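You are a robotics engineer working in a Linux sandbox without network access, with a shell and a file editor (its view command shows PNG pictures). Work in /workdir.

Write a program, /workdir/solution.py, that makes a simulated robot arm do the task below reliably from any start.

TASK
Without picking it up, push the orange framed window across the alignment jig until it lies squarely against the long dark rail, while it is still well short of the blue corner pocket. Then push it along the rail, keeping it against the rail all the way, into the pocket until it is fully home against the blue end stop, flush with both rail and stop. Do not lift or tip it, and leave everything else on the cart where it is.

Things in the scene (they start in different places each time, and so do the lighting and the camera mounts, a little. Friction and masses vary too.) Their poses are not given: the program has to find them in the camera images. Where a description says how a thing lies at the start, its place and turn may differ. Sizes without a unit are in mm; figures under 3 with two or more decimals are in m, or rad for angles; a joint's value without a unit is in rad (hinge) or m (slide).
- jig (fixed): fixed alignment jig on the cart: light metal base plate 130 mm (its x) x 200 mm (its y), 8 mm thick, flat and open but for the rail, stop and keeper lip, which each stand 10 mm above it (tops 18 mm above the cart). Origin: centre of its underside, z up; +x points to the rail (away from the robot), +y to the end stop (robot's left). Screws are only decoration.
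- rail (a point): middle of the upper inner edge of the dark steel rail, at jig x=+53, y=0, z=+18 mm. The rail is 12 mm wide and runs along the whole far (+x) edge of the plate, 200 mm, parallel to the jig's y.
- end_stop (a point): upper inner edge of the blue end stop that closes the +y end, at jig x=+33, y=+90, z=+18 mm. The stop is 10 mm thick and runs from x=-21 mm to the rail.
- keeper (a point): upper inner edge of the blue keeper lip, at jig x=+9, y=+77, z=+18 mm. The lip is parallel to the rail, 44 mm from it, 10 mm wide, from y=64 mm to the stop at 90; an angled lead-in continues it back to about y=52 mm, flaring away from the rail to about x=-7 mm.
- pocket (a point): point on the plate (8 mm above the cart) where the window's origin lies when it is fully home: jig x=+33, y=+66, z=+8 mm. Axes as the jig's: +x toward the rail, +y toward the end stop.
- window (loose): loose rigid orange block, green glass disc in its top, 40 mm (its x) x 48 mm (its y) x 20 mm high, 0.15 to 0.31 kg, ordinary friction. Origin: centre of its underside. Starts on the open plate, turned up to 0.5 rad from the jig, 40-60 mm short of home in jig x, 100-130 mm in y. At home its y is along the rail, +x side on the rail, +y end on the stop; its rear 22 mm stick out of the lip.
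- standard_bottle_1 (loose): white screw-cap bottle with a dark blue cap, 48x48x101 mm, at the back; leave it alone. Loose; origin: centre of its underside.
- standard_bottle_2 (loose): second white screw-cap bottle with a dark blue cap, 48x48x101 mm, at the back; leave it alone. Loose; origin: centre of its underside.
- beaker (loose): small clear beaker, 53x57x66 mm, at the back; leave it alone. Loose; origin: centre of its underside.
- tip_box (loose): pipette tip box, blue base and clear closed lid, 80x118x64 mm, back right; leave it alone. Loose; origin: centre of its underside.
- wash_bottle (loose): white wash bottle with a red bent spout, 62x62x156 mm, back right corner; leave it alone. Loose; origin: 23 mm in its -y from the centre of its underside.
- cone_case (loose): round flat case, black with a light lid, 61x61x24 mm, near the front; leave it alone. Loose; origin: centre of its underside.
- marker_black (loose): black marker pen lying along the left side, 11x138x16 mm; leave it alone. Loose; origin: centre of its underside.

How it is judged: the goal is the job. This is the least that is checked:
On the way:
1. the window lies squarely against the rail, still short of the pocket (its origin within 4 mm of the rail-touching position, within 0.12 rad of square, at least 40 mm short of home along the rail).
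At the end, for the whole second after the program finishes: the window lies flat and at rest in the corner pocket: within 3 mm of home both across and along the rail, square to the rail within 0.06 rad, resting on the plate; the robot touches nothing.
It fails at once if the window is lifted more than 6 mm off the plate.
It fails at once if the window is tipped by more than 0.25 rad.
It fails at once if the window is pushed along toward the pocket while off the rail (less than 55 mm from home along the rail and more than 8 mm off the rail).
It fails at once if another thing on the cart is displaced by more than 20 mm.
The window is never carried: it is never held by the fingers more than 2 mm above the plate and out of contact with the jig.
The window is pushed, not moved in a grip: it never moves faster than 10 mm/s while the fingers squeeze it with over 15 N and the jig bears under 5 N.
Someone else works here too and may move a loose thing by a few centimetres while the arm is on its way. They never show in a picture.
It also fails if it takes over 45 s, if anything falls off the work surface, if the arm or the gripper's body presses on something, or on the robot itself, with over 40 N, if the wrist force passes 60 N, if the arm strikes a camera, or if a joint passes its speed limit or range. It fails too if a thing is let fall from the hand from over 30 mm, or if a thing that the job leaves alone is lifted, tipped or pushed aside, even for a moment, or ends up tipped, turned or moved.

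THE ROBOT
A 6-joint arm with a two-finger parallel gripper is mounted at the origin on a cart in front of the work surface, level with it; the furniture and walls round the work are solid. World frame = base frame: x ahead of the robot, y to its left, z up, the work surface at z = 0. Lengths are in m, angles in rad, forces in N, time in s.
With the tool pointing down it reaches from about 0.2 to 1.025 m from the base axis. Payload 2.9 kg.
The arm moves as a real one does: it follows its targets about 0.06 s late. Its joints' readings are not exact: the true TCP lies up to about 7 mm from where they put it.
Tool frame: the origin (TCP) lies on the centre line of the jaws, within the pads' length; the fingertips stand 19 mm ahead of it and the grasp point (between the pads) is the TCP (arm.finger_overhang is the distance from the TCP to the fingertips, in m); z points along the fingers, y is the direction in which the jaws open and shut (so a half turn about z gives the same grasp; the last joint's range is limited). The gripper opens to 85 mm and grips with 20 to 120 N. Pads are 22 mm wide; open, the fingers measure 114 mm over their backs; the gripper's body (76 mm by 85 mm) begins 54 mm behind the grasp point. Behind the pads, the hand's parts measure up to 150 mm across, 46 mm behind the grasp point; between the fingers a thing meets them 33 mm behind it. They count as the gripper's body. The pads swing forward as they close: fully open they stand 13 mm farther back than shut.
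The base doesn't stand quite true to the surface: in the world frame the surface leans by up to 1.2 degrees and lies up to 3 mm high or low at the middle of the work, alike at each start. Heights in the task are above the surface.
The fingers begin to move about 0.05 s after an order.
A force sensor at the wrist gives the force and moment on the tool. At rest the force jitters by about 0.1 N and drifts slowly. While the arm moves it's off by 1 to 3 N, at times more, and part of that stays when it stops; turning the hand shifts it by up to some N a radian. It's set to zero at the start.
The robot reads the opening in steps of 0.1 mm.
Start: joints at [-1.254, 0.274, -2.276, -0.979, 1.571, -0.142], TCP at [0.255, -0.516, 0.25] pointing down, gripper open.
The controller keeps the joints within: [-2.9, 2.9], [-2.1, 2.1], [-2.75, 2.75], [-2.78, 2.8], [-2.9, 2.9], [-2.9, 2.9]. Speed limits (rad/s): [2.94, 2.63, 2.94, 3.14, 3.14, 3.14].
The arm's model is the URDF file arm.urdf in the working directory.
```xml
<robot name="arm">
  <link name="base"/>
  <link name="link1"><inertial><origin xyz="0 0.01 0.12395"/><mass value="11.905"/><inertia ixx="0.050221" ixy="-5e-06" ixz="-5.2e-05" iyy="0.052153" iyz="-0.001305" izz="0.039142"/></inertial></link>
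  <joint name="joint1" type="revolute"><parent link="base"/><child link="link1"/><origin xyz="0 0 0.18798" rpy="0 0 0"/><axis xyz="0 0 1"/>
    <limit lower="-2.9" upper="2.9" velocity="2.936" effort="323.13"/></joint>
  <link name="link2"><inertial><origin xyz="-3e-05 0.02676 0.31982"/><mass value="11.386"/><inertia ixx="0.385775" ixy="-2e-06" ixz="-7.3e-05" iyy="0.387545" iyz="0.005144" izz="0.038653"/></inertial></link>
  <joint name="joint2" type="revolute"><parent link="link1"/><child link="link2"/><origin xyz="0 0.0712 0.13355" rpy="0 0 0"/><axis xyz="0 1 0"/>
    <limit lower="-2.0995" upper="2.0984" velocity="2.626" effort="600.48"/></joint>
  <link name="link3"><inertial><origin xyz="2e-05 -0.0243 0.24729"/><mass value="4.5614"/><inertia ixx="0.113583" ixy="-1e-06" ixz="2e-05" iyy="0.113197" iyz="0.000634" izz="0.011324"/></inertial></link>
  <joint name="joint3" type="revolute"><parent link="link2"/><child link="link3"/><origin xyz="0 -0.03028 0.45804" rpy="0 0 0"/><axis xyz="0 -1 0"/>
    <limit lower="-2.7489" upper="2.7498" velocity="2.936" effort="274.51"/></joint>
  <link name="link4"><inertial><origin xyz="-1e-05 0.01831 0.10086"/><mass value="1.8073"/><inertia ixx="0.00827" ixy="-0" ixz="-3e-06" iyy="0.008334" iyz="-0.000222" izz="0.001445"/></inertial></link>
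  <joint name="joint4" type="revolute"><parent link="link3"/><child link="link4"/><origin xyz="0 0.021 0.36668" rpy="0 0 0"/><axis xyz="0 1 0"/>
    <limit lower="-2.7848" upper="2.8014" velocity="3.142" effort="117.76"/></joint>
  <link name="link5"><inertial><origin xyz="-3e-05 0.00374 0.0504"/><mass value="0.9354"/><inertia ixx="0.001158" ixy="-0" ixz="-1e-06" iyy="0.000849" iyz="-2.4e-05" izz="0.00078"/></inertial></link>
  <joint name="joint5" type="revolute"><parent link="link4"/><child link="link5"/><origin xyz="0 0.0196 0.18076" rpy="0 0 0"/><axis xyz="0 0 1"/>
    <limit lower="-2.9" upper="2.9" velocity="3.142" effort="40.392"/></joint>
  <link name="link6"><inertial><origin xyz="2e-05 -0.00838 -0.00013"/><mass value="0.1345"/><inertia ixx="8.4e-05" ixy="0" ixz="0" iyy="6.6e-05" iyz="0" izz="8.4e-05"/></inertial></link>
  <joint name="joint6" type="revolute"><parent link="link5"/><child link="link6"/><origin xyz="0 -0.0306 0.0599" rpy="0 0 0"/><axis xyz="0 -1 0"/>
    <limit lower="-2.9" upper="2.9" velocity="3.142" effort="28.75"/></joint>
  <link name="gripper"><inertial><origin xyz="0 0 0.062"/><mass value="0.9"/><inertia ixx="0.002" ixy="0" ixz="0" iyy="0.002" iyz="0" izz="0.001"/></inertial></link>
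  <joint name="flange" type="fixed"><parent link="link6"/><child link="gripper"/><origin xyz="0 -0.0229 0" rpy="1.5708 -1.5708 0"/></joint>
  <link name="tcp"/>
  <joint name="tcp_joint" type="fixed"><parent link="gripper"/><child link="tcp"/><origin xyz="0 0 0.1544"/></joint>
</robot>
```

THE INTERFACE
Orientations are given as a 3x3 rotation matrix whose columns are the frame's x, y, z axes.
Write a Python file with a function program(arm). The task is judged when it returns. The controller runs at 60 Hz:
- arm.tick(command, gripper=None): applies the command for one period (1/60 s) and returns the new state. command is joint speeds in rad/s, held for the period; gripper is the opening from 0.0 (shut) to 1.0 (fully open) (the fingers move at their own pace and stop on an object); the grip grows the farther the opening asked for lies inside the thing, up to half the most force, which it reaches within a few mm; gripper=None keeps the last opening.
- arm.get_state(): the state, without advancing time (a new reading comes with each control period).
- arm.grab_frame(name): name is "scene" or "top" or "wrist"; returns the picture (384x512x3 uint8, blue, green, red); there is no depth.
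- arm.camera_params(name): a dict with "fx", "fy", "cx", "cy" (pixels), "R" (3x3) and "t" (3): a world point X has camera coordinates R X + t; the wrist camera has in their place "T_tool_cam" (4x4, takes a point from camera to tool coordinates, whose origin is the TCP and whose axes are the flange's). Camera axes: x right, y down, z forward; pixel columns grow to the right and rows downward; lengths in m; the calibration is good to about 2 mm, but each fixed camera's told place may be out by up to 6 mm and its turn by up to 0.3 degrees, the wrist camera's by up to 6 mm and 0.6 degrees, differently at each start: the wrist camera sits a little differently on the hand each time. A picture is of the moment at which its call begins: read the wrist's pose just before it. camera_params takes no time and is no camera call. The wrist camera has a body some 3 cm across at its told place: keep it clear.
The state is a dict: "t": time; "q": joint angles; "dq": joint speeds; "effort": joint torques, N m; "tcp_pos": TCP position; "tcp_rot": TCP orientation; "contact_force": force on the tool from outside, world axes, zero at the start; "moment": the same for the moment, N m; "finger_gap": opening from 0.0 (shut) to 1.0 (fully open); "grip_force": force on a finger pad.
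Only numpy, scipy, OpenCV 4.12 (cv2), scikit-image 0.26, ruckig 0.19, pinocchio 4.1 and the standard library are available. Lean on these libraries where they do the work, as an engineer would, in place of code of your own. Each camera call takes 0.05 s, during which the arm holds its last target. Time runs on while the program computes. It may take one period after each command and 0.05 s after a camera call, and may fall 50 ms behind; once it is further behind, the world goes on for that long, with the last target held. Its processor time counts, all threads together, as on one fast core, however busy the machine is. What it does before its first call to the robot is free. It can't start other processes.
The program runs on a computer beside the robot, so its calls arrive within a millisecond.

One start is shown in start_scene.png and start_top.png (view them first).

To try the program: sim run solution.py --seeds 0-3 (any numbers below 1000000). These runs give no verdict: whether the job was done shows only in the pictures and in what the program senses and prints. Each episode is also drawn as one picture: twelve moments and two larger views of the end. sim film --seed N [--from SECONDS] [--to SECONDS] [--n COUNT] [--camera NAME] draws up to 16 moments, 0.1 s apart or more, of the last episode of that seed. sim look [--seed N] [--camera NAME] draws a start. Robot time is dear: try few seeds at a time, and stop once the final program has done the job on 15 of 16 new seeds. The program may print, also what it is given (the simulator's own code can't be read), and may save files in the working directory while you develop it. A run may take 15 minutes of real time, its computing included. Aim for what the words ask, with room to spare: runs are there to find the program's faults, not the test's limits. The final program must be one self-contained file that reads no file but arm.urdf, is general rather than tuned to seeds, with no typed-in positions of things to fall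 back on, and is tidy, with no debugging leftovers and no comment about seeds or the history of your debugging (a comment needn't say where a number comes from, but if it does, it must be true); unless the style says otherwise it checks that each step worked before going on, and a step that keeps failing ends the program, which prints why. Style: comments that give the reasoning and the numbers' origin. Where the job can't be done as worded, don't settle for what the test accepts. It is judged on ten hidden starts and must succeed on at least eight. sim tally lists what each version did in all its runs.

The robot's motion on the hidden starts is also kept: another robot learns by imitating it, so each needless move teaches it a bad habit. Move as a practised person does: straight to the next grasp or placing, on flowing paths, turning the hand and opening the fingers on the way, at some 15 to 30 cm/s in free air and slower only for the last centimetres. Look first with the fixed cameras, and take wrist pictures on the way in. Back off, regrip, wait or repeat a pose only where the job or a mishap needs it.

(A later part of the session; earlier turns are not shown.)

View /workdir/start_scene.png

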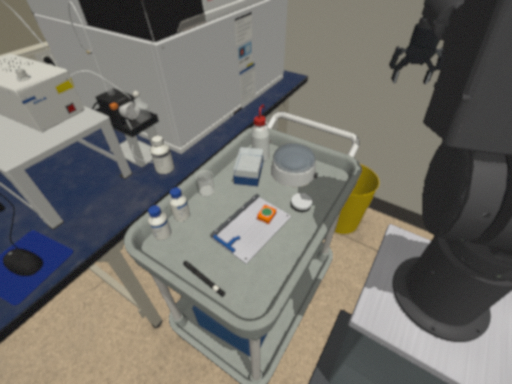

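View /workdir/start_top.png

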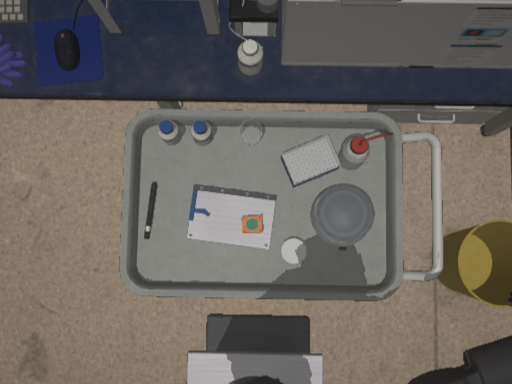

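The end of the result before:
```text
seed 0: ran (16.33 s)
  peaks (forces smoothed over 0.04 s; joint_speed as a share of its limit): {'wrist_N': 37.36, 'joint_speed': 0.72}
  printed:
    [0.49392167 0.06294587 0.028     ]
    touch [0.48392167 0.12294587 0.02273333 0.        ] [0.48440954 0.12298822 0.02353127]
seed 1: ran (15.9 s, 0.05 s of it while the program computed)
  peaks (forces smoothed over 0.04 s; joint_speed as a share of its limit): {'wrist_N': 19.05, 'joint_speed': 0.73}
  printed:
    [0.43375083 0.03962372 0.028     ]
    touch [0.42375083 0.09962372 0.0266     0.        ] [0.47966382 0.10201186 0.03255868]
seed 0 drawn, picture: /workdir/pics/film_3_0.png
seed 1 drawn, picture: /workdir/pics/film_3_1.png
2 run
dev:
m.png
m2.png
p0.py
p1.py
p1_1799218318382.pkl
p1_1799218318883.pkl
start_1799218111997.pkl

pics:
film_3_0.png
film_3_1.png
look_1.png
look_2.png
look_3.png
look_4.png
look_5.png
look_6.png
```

```bash
cd /workdir; cat > dev/v.py <<'E'
import pickle,glob,cv2,numpy as np,sys
np.set_printoptions(precision=4,suppress=True,linewidth=200)
for k,f in enumerate(sorted(glob.glob('dev/p1_*.pkl'))):
    log,fr=pickle.load(open(f,'rb'))
    ims=[x[2] for x in fr[2:]]
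    while len(ims)%4: ims.append(ims[0]*0)
    cv2.imwrite('dev/w%d.png'%k,np.vstack([np.hstack(ims[i:i+4]) for i in range(0,len(ims),4)]))
    print(fr[2][3])
    for i,x in enumerate(fr): print(i,x[0],round(x[1]['t'],3),x[1]['tcp_pos'],x[1]['finger_gap'],x[1]['q']-x[4])
    for st,c,q in log[::12]: print(round(st['t'],2),c,(st['tcp_pos']-c[:3])*1000,st['contact_force'].round(1),round(st['finger_gap'],2))
E
python3 dev/v.py; python3 -c "import matplotlib"
```

View /workdir/dev/w0.png

View /workdir/pics/film_3_1.png

```text
{'fx': 396.19336782053006, 'fy': 396.19336782053006, 'cx': 262.1644382374915, 'cy': 190.63387850180237, 'T_tool_cam': array([[ 0.0003, -0.9524, -0.3049,  0.0773],
       [ 1.    ,  0.0005, -0.0005,  0.0241],
       [ 0.0006, -0.3049,  0.9524, -0.1243],
       [ 0.    ,  0.    ,  0.    ,  1.    ]])}
0 top 0.0 [ 0.2545 -0.5152  0.2498] 1.000526932084309 [0. 0. 0. 0. 0. 0.]
1 scene 0.05 [ 0.2545 -0.5152  0.2498] 1.000526932084309 [-0. -0. -0.  0.  0. -0.]
2 wrist 0.1 [ 0.2545 -0.5152  0.2498] 1.000526932084309 [ 0.  0. -0.  0.  0. -0.]
3 wrist 1.4 [ 0.3174 -0.2611  0.2275] 1.000526932084309 [-0.051   0.0049  0.0244  0.0182  0.     -0.0015]
4 wrist 1.95 [ 0.4077 -0.0851  0.2422] 1.000526932084309 [-0.0471 -0.0284  0.0769  0.0116  0.     -0.0217]
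5 wrist 2.367 [0.4286 0.011  0.2297] 1.000526932084309 [-0.0167 -0.0178  0.0672  0.0018  0.     -0.0129]
6 wrist 2.8 [0.4388 0.0347 0.2265] 1.000526932084309 [-0.0002 -0.0014  0.081  -0.0003  0.     -0.0015]
7 wrist 3.25 [0.4481 0.0337 0.2007] 1.000526932084309 [-0.0001 -0.092   0.1027  0.0818  0.     -0.0005]
8 wrist 3.7 [0.4513 0.0334 0.1249] 1.000526932084309 [-0.0002  0.0142  0.1155  0.002   0.     -0.0005]
9 wrist 4.35 [0.4439 0.0342 0.0703] 1.000526932084309 [-0.0002  0.001   0.1084  0.0017  0.     -0.0005]
10 wrist 5.2 [0.4469 0.0338 0.0726] 0.49959016393442623 [-0.0002 -0.0027  0.112  -0.0003  0.      0.0009]
11 wrist 5.85 [0.4469 0.0338 0.0726] 0.2006440281030445 [-0.0002 -0.0027  0.112  -0.0003  0.      0.0009]
12 wrist 6.5 [0.4469 0.0338 0.0726] 0.0 [-0.0001 -0.0027  0.112  -0.0003  0.      0.0009]
13 wrist 7.05 [0.4469 0.0338 0.0725] 0.2006440281030445 [-0.0002 -0.0027  0.112  -0.0003  0.      0.0009]
14 top 7.1 [0.4469 0.0338 0.0726] 0.2006440281030445 [-0.0001 -0.0027  0.112  -0.0003 -0.      0.0009]
15 scene 7.15 [0.4469 0.0338 0.0726] 0.2006440281030445 [-0.0002 -0.0027  0.112  -0.0003  0.      0.0009]
16 wrist 8.0 [0.4849 0.1033 0.0839] 0.2006440281030445 [ 0.0023 -0.0045  0.1138 -0.0041  0.     -0.0003]
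17 wrist 8.65 [0.4787 0.103  0.0497] 0.2006440281030445 [0.0022 0.0035 0.1115 0.0022 0.     0.0002]
18 wrist 11.6 [0.4798 0.102  0.0324] 0.2006440281030445 [ 0.      0.0001  0.1119 -0.0028  0.      0.0002]
19 scene 11.65 [0.4798 0.102  0.0324] 0.2006440281030445 [ 0.      0.0001  0.1119 -0.0028  0.0001  0.0002]
20 wrist 12.1 [0.4805 0.102  0.0339] 0.2006440281030445 [-0.      0.0118  0.1177 -0.0076 -0.      0.0002]
21 wrist 13.55 [0.4902 0.0383 0.0817] 0.2006440281030445 [ 0.0203  0.0004  0.1095 -0.0002  0.      0.125 ]
22 wrist 14.4 [ 0.4967 -0.0445  0.0797] 0.2006440281030445 [-0.0009  0.0075  0.1059 -0.0007  0.      0.0041]
23 scene 14.45 [ 0.4977 -0.0447  0.0805] 0.2006440281030445 [-0.0009  0.0062  0.1072 -0.0006  0.      0.0026]
24 top 14.5 [ 0.4986 -0.045   0.0814] 0.2006440281030445 [-0.0009  0.0047  0.1084 -0.0006  0.      0.0021]
0.17 [ 0.2545 -0.5152  0.2498 -1.112 ] [ 0.0008  0.0071 -0.002 ] [-0.   0.1 -0. ] 1.0
0.37 [ 0.2553 -0.512   0.2495 -1.1057] [-0.6906 -3.4572  0.6513] [-0.1 -0.1 -0.2] 1.0
0.57 [ 0.2595 -0.4955  0.248  -1.0725] [-2.2909 -9.1922  0.3227] [0.8 0.4 1. ] 1.0
0.77 [ 0.2684 -0.4597  0.2448 -1.0008] [ -3.3228 -12.7866   1.1349] [ 0.6  0.8 -0.7] 1.0
0.97 [ 0.2824 -0.4042  0.2398 -0.8895] [ -4.6176 -18.2573   1.8549] [ 1.7  0.5 -0.3] 1.0
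1.17 [ 0.3003 -0.3326  0.2334 -0.7461] [ -5.8799 -21.8203   2.1733] [-0.6 -0.  -2. ] 1.0
1.37 [ 0.3207 -0.2517  0.2261 -0.5838] [ -6.6541 -23.3501   2.5467] [2.9 2.8 1.6] 1.0
1.62 [ 0.3413 -0.1693  0.2187 -0.4186] [  3.5998 -33.8821  11.9116] [ 0.2  4.2 -1.5] 1.0
1.82 [ 0.3603 -0.0937  0.212  -0.2673] [ 29.3832 -40.5046  32.3147] [2.6 5.3 2.3] 1.0
2.07 [ 0.3757 -0.0323  0.2065 -0.1442] [ 37.6746 -25.3778  30.5008] [ 1.2  2.5 -0.4] 1.0
2.27 [ 0.3864  0.0103  0.2026 -0.0589] [ 37.2444 -18.1283  28.8074] [3.  5.4 1. ] 1.0
2.52 [ 0.3921  0.0329  0.2006 -0.0136] [40.9725 -9.6346 28.0094] [1.2 4.9 1.2] 1.0
2.72 [ 0.3937  0.0394  0.2    -0.0004] [44.7549 -5.5841 27.0246] [1.9 5.2 0.5] 1.0
2.97 [0.3938 0.0396 0.198  0.    ] [45.5404 -4.9571 28.636 ] [0.7 5.3 0.3] 1.0
3.17 [0.3938 0.0396 0.1752 0.    ] [54.4544 -5.9142 43.014 ] [1.9 5.2 2.2] 1.0
3.42 [0.3938 0.0396 0.1393 0.    ] [57.096  -6.2001 29.188 ] [2.9 5.3 3.1] 1.0
3.62 [0.3938 0.0396 0.1208 0.    ] [58.8158 -6.4088 10.4802] [ 2.   4.7 -2.2] 1.0
3.87 [0.3938 0.0396 0.1173 0.    ] [60.1341 -6.53   12.6231] [1.1 5.2 0.1] 1.0
4.07 [0.3938 0.0396 0.0924 0.    ] [64.0644 -6.9663 29.592 ] [2.1 6.2 2.3] 1.0
4.27 [0.3938 0.0396 0.0711 0.    ] [51.2949 -5.597   6.4192] [ 2.2  4.8 -0.6] 1.0
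4.52 [0.3938 0.0396 0.07   0.    ] [51.6887 -5.6293  1.5674] [1.7 5.  0.5] 0.91
4.72 [0.3938 0.0396 0.07   0.    ] [52.6029 -5.7323  2.5109] [1.4 5.  0.3] 0.57
4.92 [0.3938 0.0396 0.07   0.    ] [53.165  -5.7852  2.5606] [1.5 5.1 0.5] 0.5
5.12 [0.3938 0.0396 0.07   0.    ] [53.1604 -5.7856  2.555 ] [1.5 5.1 0.7] 0.5
5.37 [0.3938 0.0396 0.07   0.    ] [53.1633 -5.7839  2.5589] [1.5 5.2 0.6] 0.4
5.57 [0.3938 0.0396 0.07   0.    ] [53.1567 -5.7866  2.5578] [1.5 5.2 0.7] 0.2
5.77 [0.3938 0.0396 0.07   0.    ] [53.1525 -5.7867  2.5489] [1.3 5.2 0.6] 0.2
6.02 [0.3938 0.0396 0.07   0.    ] [53.1559 -5.7882  2.5534] [1.5 5.2 0.5] 0.1
6.22 [0.3938 0.0396 0.07   0.    ] [53.1579 -5.7869  2.5619] [1.4 5.1 0.6] 0.0
6.42 [0.3938 0.0396 0.07   0.    ] [53.1642 -5.789   2.556 ] [1.4 5.1 0.6] 0.0
6.67 [0.3938 0.0396 0.07   0.    ] [53.1606 -5.7875  2.555 ] [1.3 5.1 0.8] 0.1
6.87 [0.3938 0.0396 0.07   0.    ] [53.1582 -5.7881  2.5575] [1.4 5.1 0.6] 0.2
7.22 [0.3938 0.0396 0.07   0.    ] [53.1603 -5.7927  2.5596] [1.4 5.3 0.7] 0.2
7.42 [0.3976 0.0472 0.07   0.    ] [51.0506 -9.9808  2.8364] [1.  4.1 0.6] 0.2
7.62 [0.4099 0.072  0.07   0.    ] [ 51.537  -10.9827   5.2776] [ 0.6  4.3 -0.5] 0.2
7.82 [0.4213 0.0947 0.07   0.    ] [58.2309 -2.7254 12.6127] [0.6 5.8 2.3] 0.2
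8.07 [0.4238 0.0996 0.07   0.    ] [60.865   3.7126 13.4314] [1.6 5.  0.7] 0.2
8.27 [0.4238 0.0996 0.0637 0.    ] [59.7889  3.6749 17.0431] [1.1 5.  1. ] 0.2
8.47 [0.4238 0.0996 0.0493 0.    ] [56.2628  3.5012 12.4697] [ 1.6  5.1 -0.1] 0.2
8.72 [0.4238 0.0996 0.045  0.    ] [55.2865  3.1644  4.7771] [1.3 5.  0.5] 0.2
8.92 [0.4238 0.0996 0.045  0.    ] [55.56    2.5137  4.9658] [1.1 5.2 0.7] 0.2
9.12 [0.4238 0.0996 0.0441 0.    ] [55.9436  2.3795  6.4125] [1.3 4.9 0.8] 0.2
9.32 [0.4238 0.0996 0.0425 0.    ] [58.0409  2.4664  9.643 ] [1.4 5.4 0.4] 0.2
9.52 [0.4238 0.0996 0.0409 0.    ] [58.5735  2.4912 10.5107] [1.4 5.1 0.8] 0.2
9.72 [0.4238 0.0996 0.0393 0.    ] [56.9264  2.4191  7.6205] [1.7 5.2 0.9] 0.2
9.92 [0.4238 0.0996 0.0377 0.    ] [56.5786  2.4052  6.9962] [1.1 5.1 0.6] 0.2
10.12 [0.4238 0.0996 0.0361 0.    ] [56.445   2.3967  6.7837] [1.5 4.8 0.8] 0.2
10.32 [0.4238 0.0996 0.0345 0.    ] [56.2952  2.4009  6.5438] [1.9 4.6 0.6] 0.2
10.52 [0.4238 0.0996 0.0329 0.    ] [56.1899  2.3891  6.3726] [1.9 4.8 0.8] 0.2
10.72 [0.4238 0.0996 0.0313 0.    ] [56.0862  2.3871  6.2089] [1.6 4.9 0.7] 0.2
10.92 [0.4238 0.0996 0.0297 0.    ] [55.9799  2.3841  6.0561] [2.1 5.2 0.8] 0.2
11.12 [0.4238 0.0996 0.0281 0.    ] [55.8741  2.3721  5.8919] [2.  5.1 0.5] 0.2
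11.32 [0.4238 0.0996 0.0266 0.    ] [55.9477  2.39    5.9046] [-2.4  5.5 10.8] 0.2
11.52 [0.4238 0.0996 0.0266 0.    ] [56.0215  2.3942  5.763 ] [-5.6  5.4 18.2] 0.2
11.82 [0.4238 0.0996 0.0274 0.    ] [56.0233  2.4006  4.9922] [-5.6  5.4 18.1] 0.2
12.02 [0.4238 0.0996 0.0313 0.    ] [56.0984  2.3912  1.4103] [-3.8  4.4  5. ] 0.2
12.27 [0.4238 0.0996 0.0337 0.    ] [57.5425  2.442   2.1809] [1.7 5.2 0.2] 0.2
12.47 [0.4238 0.0996 0.0537 0.    ] [55.9029  2.3731 -3.7654] [1.1 5.5 0.7] 0.2
12.67 [0.4238 0.0996 0.0707 0.    ] [59.9067  2.5557  9.6083] [1.9 4.9 2.7] 0.2
12.87 [0.4238 0.0992 0.0716 0.0054] [61.0975  3.0601 14.9001] [1.4 5.1 0.5] 0.2
13.07 [0.4249 0.0923 0.0716 0.0884] [59.6144  5.378  12.0931] [1.4 5.8 0.7] 0.2
13.27 [0.4276 0.0743 0.0716 0.3057] [57.9195  6.658  10.5915] [2.4 7.7 0.6] 0.2
13.47 [0.4318 0.0472 0.0716 0.6328] [57.0552  5.1527 10.1033] [-0.2  6.1  0.8] 0.2
13.72 [0.4364 0.0171 0.0716 0.9966] [54.2603  1.3992  9.2056] [-1.4  9.  -0.6] 0.2
13.92 [ 0.4404 -0.0088  0.0716  1.3096] [50.8016 -3.7849  5.9358] [-2.8  8.6  0.2] 0.2
14.12 [ 0.4429 -0.0249  0.0716  1.5043] [51.7151 -9.7653  7.0505] [-2.9  8.7 -0.4] 0.2
14.32 [ 0.4437 -0.0302  0.0716  1.568 ] [ 52.146  -13.5259   7.5086] [-4.4  9.1 -0.3] 0.2
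{'fx': 396.19336782053006, 'fy': 396.19336782053006, 'cx': 262.1644382374915, 'cy': 190.63387850180237, 'T_tool_cam': array([[ 0.0003, -0.9524, -0.3049,  0.0773],
       [ 1.    ,  0.0005, -0.0005,  0.0241],
       [ 0.0006, -0.3049,  0.9524, -0.1243],
       [ 0.    ,  0.    ,  0.    ,  1.    ]])}
0 top 0.0 [ 0.2545 -0.5152  0.2498] 1.000526932084309 [0. 0. 0. 0. 0. 0.]
1 scene 0.05 [ 0.2545 -0.5152  0.2498] 1.000526932084309 [ 0. -0. -0.  0.  0.  0.]
2 wrist 0.1 [ 0.2545 -0.5152  0.2498] 1.000526932084309 [ 0.  0. -0. -0.  0.  0.]
3 wrist 1.4 [ 0.3448 -0.2502  0.2276] 1.000526932084309 [-0.0569 -0.0013  0.0168  0.0166  0.     -0.0171]
4 wrist 1.95 [ 0.4102 -0.0467  0.2113] 1.000526932084309 [-0.0439 -0.0278 -0.0214  0.0047  0.     -0.0194]
5 wrist 2.367 [0.4425 0.0406 0.2046] 1.000526932084309 [-0.0146 -0.0178 -0.0163 -0.0031  0.     -0.0106]
6 wrist 2.8 [0.4544 0.0629 0.201 ] 1.000526932084309 [-0.0002 -0.0012 -0.0004 -0.0023  0.     -0.0014]
7 wrist 3.25 [0.4604 0.0626 0.1774] 1.000526932084309 [-0.0001 -0.0599  0.0164  0.0587  0.     -0.0004]
8 wrist 3.7 [0.4548 0.0628 0.1157] 1.000526932084309 [-0.0002  0.0093  0.0069  0.0056  0.     -0.0004]
9 wrist 4.35 [0.45   0.063  0.0687] 1.000526932084309 [-0.0002  0.0003 -0.0061  0.0025  0.     -0.0004]
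10 wrist 5.2 [0.4545 0.0628 0.0705] 0.49959016393442623 [-0.0002 -0.0006  0.0004 -0.0008  0.      0.001 ]
11 wrist 5.85 [0.4545 0.0629 0.0705] 0.2006440281030445 [-0.0002 -0.0006  0.0005 -0.0008  0.      0.001 ]
12 wrist 6.5 [0.4545 0.0628 0.0705] 0.0 [-0.0002 -0.0006  0.0005 -0.0009 -0.      0.001 ]
13 wrist 7.05 [0.4545 0.0629 0.0705] 0.2006440281030445 [-0.0001 -0.0006  0.0005 -0.0008  0.      0.001 ]
14 top 7.1 [0.4545 0.0629 0.0705] 0.2006440281030445 [-0.0002 -0.0006  0.0005 -0.0009  0.      0.001 ]
15 scene 7.15 [0.4545 0.0628 0.0705] 0.2006440281030445 [-0.0002 -0.0006  0.0005 -0.0008  0.      0.001 ]
16 wrist 8.0 [0.4858 0.1242 0.0718] 0.2006440281030445 [ 0.0023 -0.0017  0.0024 -0.0022  0.     -0.0001]
17 wrist 8.65 [0.4823 0.1234 0.0418] 0.2006440281030445 [0.0012 0.0061 0.0008 0.0012 0.     0.0002]
18 wrist 12.083 [0.4845 0.123  0.0234] 0.2006440281030445 [ 0.     -0.0002 -0.     -0.0025 -0.0001  0.0002]
19 scene 12.133 [0.4845 0.123  0.0234] 0.2006440281030445 [ 0.     -0.0002 -0.     -0.0025 -0.0001  0.0002]
20 wrist 12.583 [0.4847 0.123  0.0244] 0.2006440281030445 [ 0.      0.0117  0.0047 -0.008  -0.      0.0002]
21 wrist 14.033 [0.4924 0.0667 0.0679] 0.2006440281030445 [ 0.0177 -0.0035  0.0001  0.0062 -0.      0.1218]
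22 wrist 14.883 [ 0.5001 -0.0068  0.0657] 0.2006440281030445 [-0.0009  0.0025 -0.0059 -0.0007 -0.      0.0035]
23 scene 14.933 [ 0.5009 -0.007   0.0659] 0.2006440281030445 [-0.0009  0.0025 -0.0045 -0.0006  0.      0.0022]
24 top 14.983 [ 0.5016 -0.0071  0.0661] 0.2006440281030445 [-0.0009  0.0025 -0.0032 -0.0006 -0.      0.0017]
0.17 [ 0.2545 -0.5152  0.2498 -1.112 ] [-0.0115  0.0064 -0.0128] [0.1 0.  0. ] 1.0
0.37 [ 0.2556 -0.5119  0.2495 -1.1057] [-1.0322 -3.5772  0.6346] [-0.4  0.4  0.1] 1.0
0.57 [ 0.2616 -0.4947  0.248  -1.0725] [-2.9884 -9.4655  0.3197] [-0.4  0.5 -1.7] 1.0
0.77 [ 0.2745 -0.4574  0.2448 -1.0008] [ -4.5882 -13.1927   1.1505] [-3.  -0.7  1.7] 1.0
0.97 [ 0.2944 -0.3995  0.2398 -0.8895] [ -6.4953 -18.8313   1.8947] [-3.1 -1.2 -1.4] 1.0
1.17 [ 0.3201 -0.325   0.2334 -0.7461] [ -8.2632 -22.5331   2.2646] [-1.9 -0.5 -1. ] 1.0
1.37 [ 0.3492 -0.2406  0.2261 -0.5838] [ -9.2984 -24.0867   2.6821] [-3.8  2.4 -1.5] 1.0
1.62 [ 0.3788 -0.1547  0.2187 -0.4186] [ -8.1003 -26.3692   6.0316] [-4.9 -0.   1.5] 1.0
1.82 [ 0.406  -0.076   0.212  -0.2673] [ -8.0044 -20.2598   6.7232] [-5.8 -0.3 -1.2] 1.0
2.07 [ 0.4281 -0.012   0.2065 -0.1442] [ -8.7499 -10.1705   2.1656] [-6.9 -4.4 -1. ] 1.0
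2.27 [ 0.4434  0.0323  0.2026 -0.0589] [-7.4627 -9.279   3.2711] [-7.2 -1.   0.5] 1.0
2.52 [ 0.4515  0.0559  0.2006 -0.0136] [-3.5117 -3.8676  3.1267] [-7.8 -3.4 -0.5] 1.0
2.72 [ 0.4539  0.0627  0.2    -0.0004] [ 0.2809 -0.6983  1.8286] [-7.1 -1.8 -1. ] 1.0
2.97 [0.4539 0.0629 0.198  0.    ] [ 0.1895 -0.0752  2.3986] [-7.3 -2.7  0.7] 1.0
3.17 [0.4539 0.0629 0.1752 0.    ] [ 6.5947 -0.3383 16.3504] [-7.3 -2.8  0.3] 1.0
3.42 [0.4539 0.0629 0.1393 0.    ] [ 3.3688 -0.2032 10.8338] [-8.4 -2.9  1.5] 1.0
3.62 [0.4539 0.0629 0.1208 0.    ] [ 1.6681 -0.1464 -0.5648] [-7.9 -3.2 -2.5] 1.0
3.87 [0.4539 0.0629 0.1173 0.    ] [ 0.6787 -0.1028  0.4146] [-7.4 -2.6 -0.6] 1.0
4.07 [0.4539 0.0629 0.0924 0.    ] [ 5.4754 -0.2849 19.1915] [-7.  -3.1  2.1] 1.0
4.27 [0.4539 0.0629 0.0711 0.    ] [-3.0046  0.0496  4.072 ] [-7.2 -3.6 -0.9] 1.0
4.52 [0.4539 0.0629 0.07   0.    ] [-1.5916 -0.0103 -1.1124] [-7.4 -2.8 -0.4] 0.91
4.72 [0.4539 0.0629 0.07   0.    ] [-0.226  -0.0525  0.0975] [-7.6 -2.7 -0.1] 0.57
4.92 [0.4539 0.0629 0.07   0.    ] [ 0.1972 -0.0881  0.2322] [-7.5 -2.6 -0.2] 0.5
5.12 [0.4539 0.0629 0.07   0.    ] [ 0.5209 -0.0976  0.4927] [-7.7 -2.7 -0.4] 0.5
5.37 [0.4539 0.0629 0.07   0.    ] [ 0.5661 -0.0961  0.5092] [-7.6 -2.7 -0.4] 0.4
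5.57 [0.4539 0.0629 0.07   0.    ] [ 0.5851 -0.0891  0.5174] [-7.7 -2.8 -0.3] 0.2
5.77 [0.4539 0.0629 0.07   0.    ] [ 0.5911 -0.0903  0.5171] [-7.7 -2.8 -0.4] 0.2
6.02 [0.4539 0.0629 0.07   0.    ] [ 0.5915 -0.0949  0.5114] [-7.7 -2.7 -0.3] 0.1
6.22 [0.4539 0.0629 0.07   0.    ] [ 0.5845 -0.0996  0.5087] [-7.8 -2.8 -0.3] 0.0
6.42 [0.4539 0.0629 0.07   0.    ] [ 0.5877 -0.0931  0.5155] [-7.7 -2.7 -0.4] 0.0
6.67 [0.4539 0.0629 0.07   0.    ] [ 0.5951 -0.0979  0.5141] [-7.7 -2.8 -0.3] 0.1
6.87 [0.4539 0.0629 0.07   0.    ] [ 0.5918 -0.0971  0.5145] [-7.7 -2.7 -0.3] 0.2
7.22 [0.4539 0.063  0.07   0.    ] [ 0.5915 -0.0961  0.5206] [-7.8 -2.8 -0.3] 0.2
7.42 [0.4577 0.0705 0.07   0.    ] [-1.2442 -4.5794  1.191 ] [-8.1 -3.3  0.4] 0.2
7.62 [0.4701 0.0953 0.07   0.    ] [-3.0221 -7.9487  0.7716] [-7.4 -2.9 -0.8] 0.2
7.82 [0.4814 0.118  0.07   0.    ] [ 0.371  -3.2682  2.4981] [-6.8 -1.8 -0.3] 0.2
8.07 [0.4839 0.1229 0.07   0.    ] [1.7409 1.2697 1.5491] [-7.3 -2.7 -0.1] 0.2
8.27 [0.4839 0.1229 0.0637 0.    ] [1.6796 1.2763 7.1612] [-7.3 -2.7  0.2] 0.2
8.47 [0.4839 0.1229 0.0493 0.    ] [-0.4862  1.0712  5.1211] [-7.9 -3.  -0.3] 0.2
8.72 [0.4839 0.1229 0.045  0.    ] [-1.3768  0.2202 -3.0472] [-7.3 -2.9  0.4] 0.2
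8.92 [0.4839 0.1229 0.045  0.    ] [-1.207  -0.0575 -2.9055] [-7.5 -2.7  0. ] 0.2
9.12 [0.4839 0.1229 0.0441 0.    ] [0.1219 0.023  0.1356] [-7.8 -3.2 -0.2] 0.2
9.32 [0.4839 0.1229 0.0425 0.    ] [1.0955 0.1037 2.8804] [-7.4 -2.8 -0.1] 0.2
9.52 [0.4839 0.1229 0.0409 0.    ] [2.279  0.2006 4.0906] [-7.4 -2.7 -0.3] 0.2
9.72 [0.4839 0.1229 0.0393 0.    ] [0.7514 0.0697 1.3425] [-7.7 -3.2 -0.4] 0.2
9.92 [0.4839 0.1229 0.0377 0.    ] [0.4705 0.0474 0.8148] [-7.3 -2.9  0.2] 0.2
10.12 [0.4839 0.1229 0.0361 0.    ] [0.4655 0.0499 0.7752] [-7.1 -2.8  0.1] 0.2
10.32 [0.4839 0.1229 0.0345 0.    ] [0.4203 0.0467 0.7122] [-7.2 -3.1  0.1] 0.2
10.52 [0.4839 0.1229 0.0329 0.    ] [0.4111 0.0435 0.6978] [-7.3 -2.6  0.1] 0.2
10.72 [0.4839 0.1229 0.0313 0.    ] [0.4269 0.045  0.7003] [-7.2 -2.8  0.6] 0.2
10.92 [0.4839 0.1229 0.0297 0.    ] [0.413  0.0407 0.6849] [-7.1 -2.7  0.2] 0.2
11.12 [0.4839 0.1229 0.0281 0.    ] [0.416  0.051  0.6877] [-7.7 -3.  -0.3] 0.2
11.32 [0.4839 0.1229 0.0265 0.    ] [0.406  0.0417 0.6847] [-7.8 -3.  -0.3] 0.2
11.52 [0.4839 0.1229 0.0249 0.    ] [0.4142 0.0516 0.6905] [-7.6 -2.7 -0.5] 0.2
11.72 [0.4839 0.1229 0.0233 0.    ] [0.4136 0.0438 0.6932] [-7.3 -2.8 -0. ] 0.2
11.92 [0.4839 0.1229 0.0227 0.    ] [0.5604 0.0488 0.6922] [-27.4  -6.6  31. ] 0.2
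12.22 [0.4839 0.1229 0.0228 0.    ] [0.5709 0.0453 0.6703] [-27.6  -6.4  30.9] 0.2
12.42 [0.4839 0.1229 0.026  0.    ] [ 0.5693  0.0418 -2.5639] [-27.6  -6.5  30.6] 0.2
12.67 [0.4839 0.1229 0.0278 0.    ] [ 1.1166  0.0954 -2.5806] [-7.4 -2.7 -0.3] 0.2
12.87 [0.4839 0.1229 0.0397 0.    ] [ 1.0229  0.1013 -8.7626] [-7.5 -2.8 -1. ] 0.2
13.07 [0.4839 0.1229 0.0623 0.    ] [ 1.0961  0.1009 -5.7501] [-6.7 -2.   0.2] 0.2
13.27 [0.4839 0.1229 0.0677 0.0001] [3.1537 0.2932 4.1818] [-7.5 -2.7  0.3] 0.2
13.47 [0.4844 0.1197 0.0677 0.0387] [2.1526 2.1151 3.3414] [-8.2 -2.3  0.3] 0.2
13.67 [0.4865 0.1065 0.0677 0.1989] [0.2075 5.4137 1.3733] [-7.8 -3.  -0. ] 0.2
13.87 [0.4901 0.0826 0.0677 0.4871] [-1.0445  8.0223  0.463 ] [-9.8 -4.9  0.1] 0.2
14.12 [0.4947 0.0529 0.0677 0.8463] [-1.0147  3.8068  0.1977] [-8.5 -8.4  0.3] 0.2
14.32 [0.4991 0.0244 0.0677 1.1906] [-3.2163  7.9699  0.207 ] [ -8.4 -10.2   0.5] 0.2
14.52 [0.5023 0.0037 0.0677 1.44  ] [-5.0072  4.7994 -1.2608] [ -6.5 -11.3   0.7] 0.2
14.72 [ 0.5037 -0.0058  0.0677  1.5549] [-4.4919  1.5731 -1.9499] [ -6.3 -13.4  -0.1] 0.2
Traceback (most recent call last):
  File "<string>", line 1, in <module>
    import matplotlib
ModuleNotFoundError: No module named 'matplotlib'
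```

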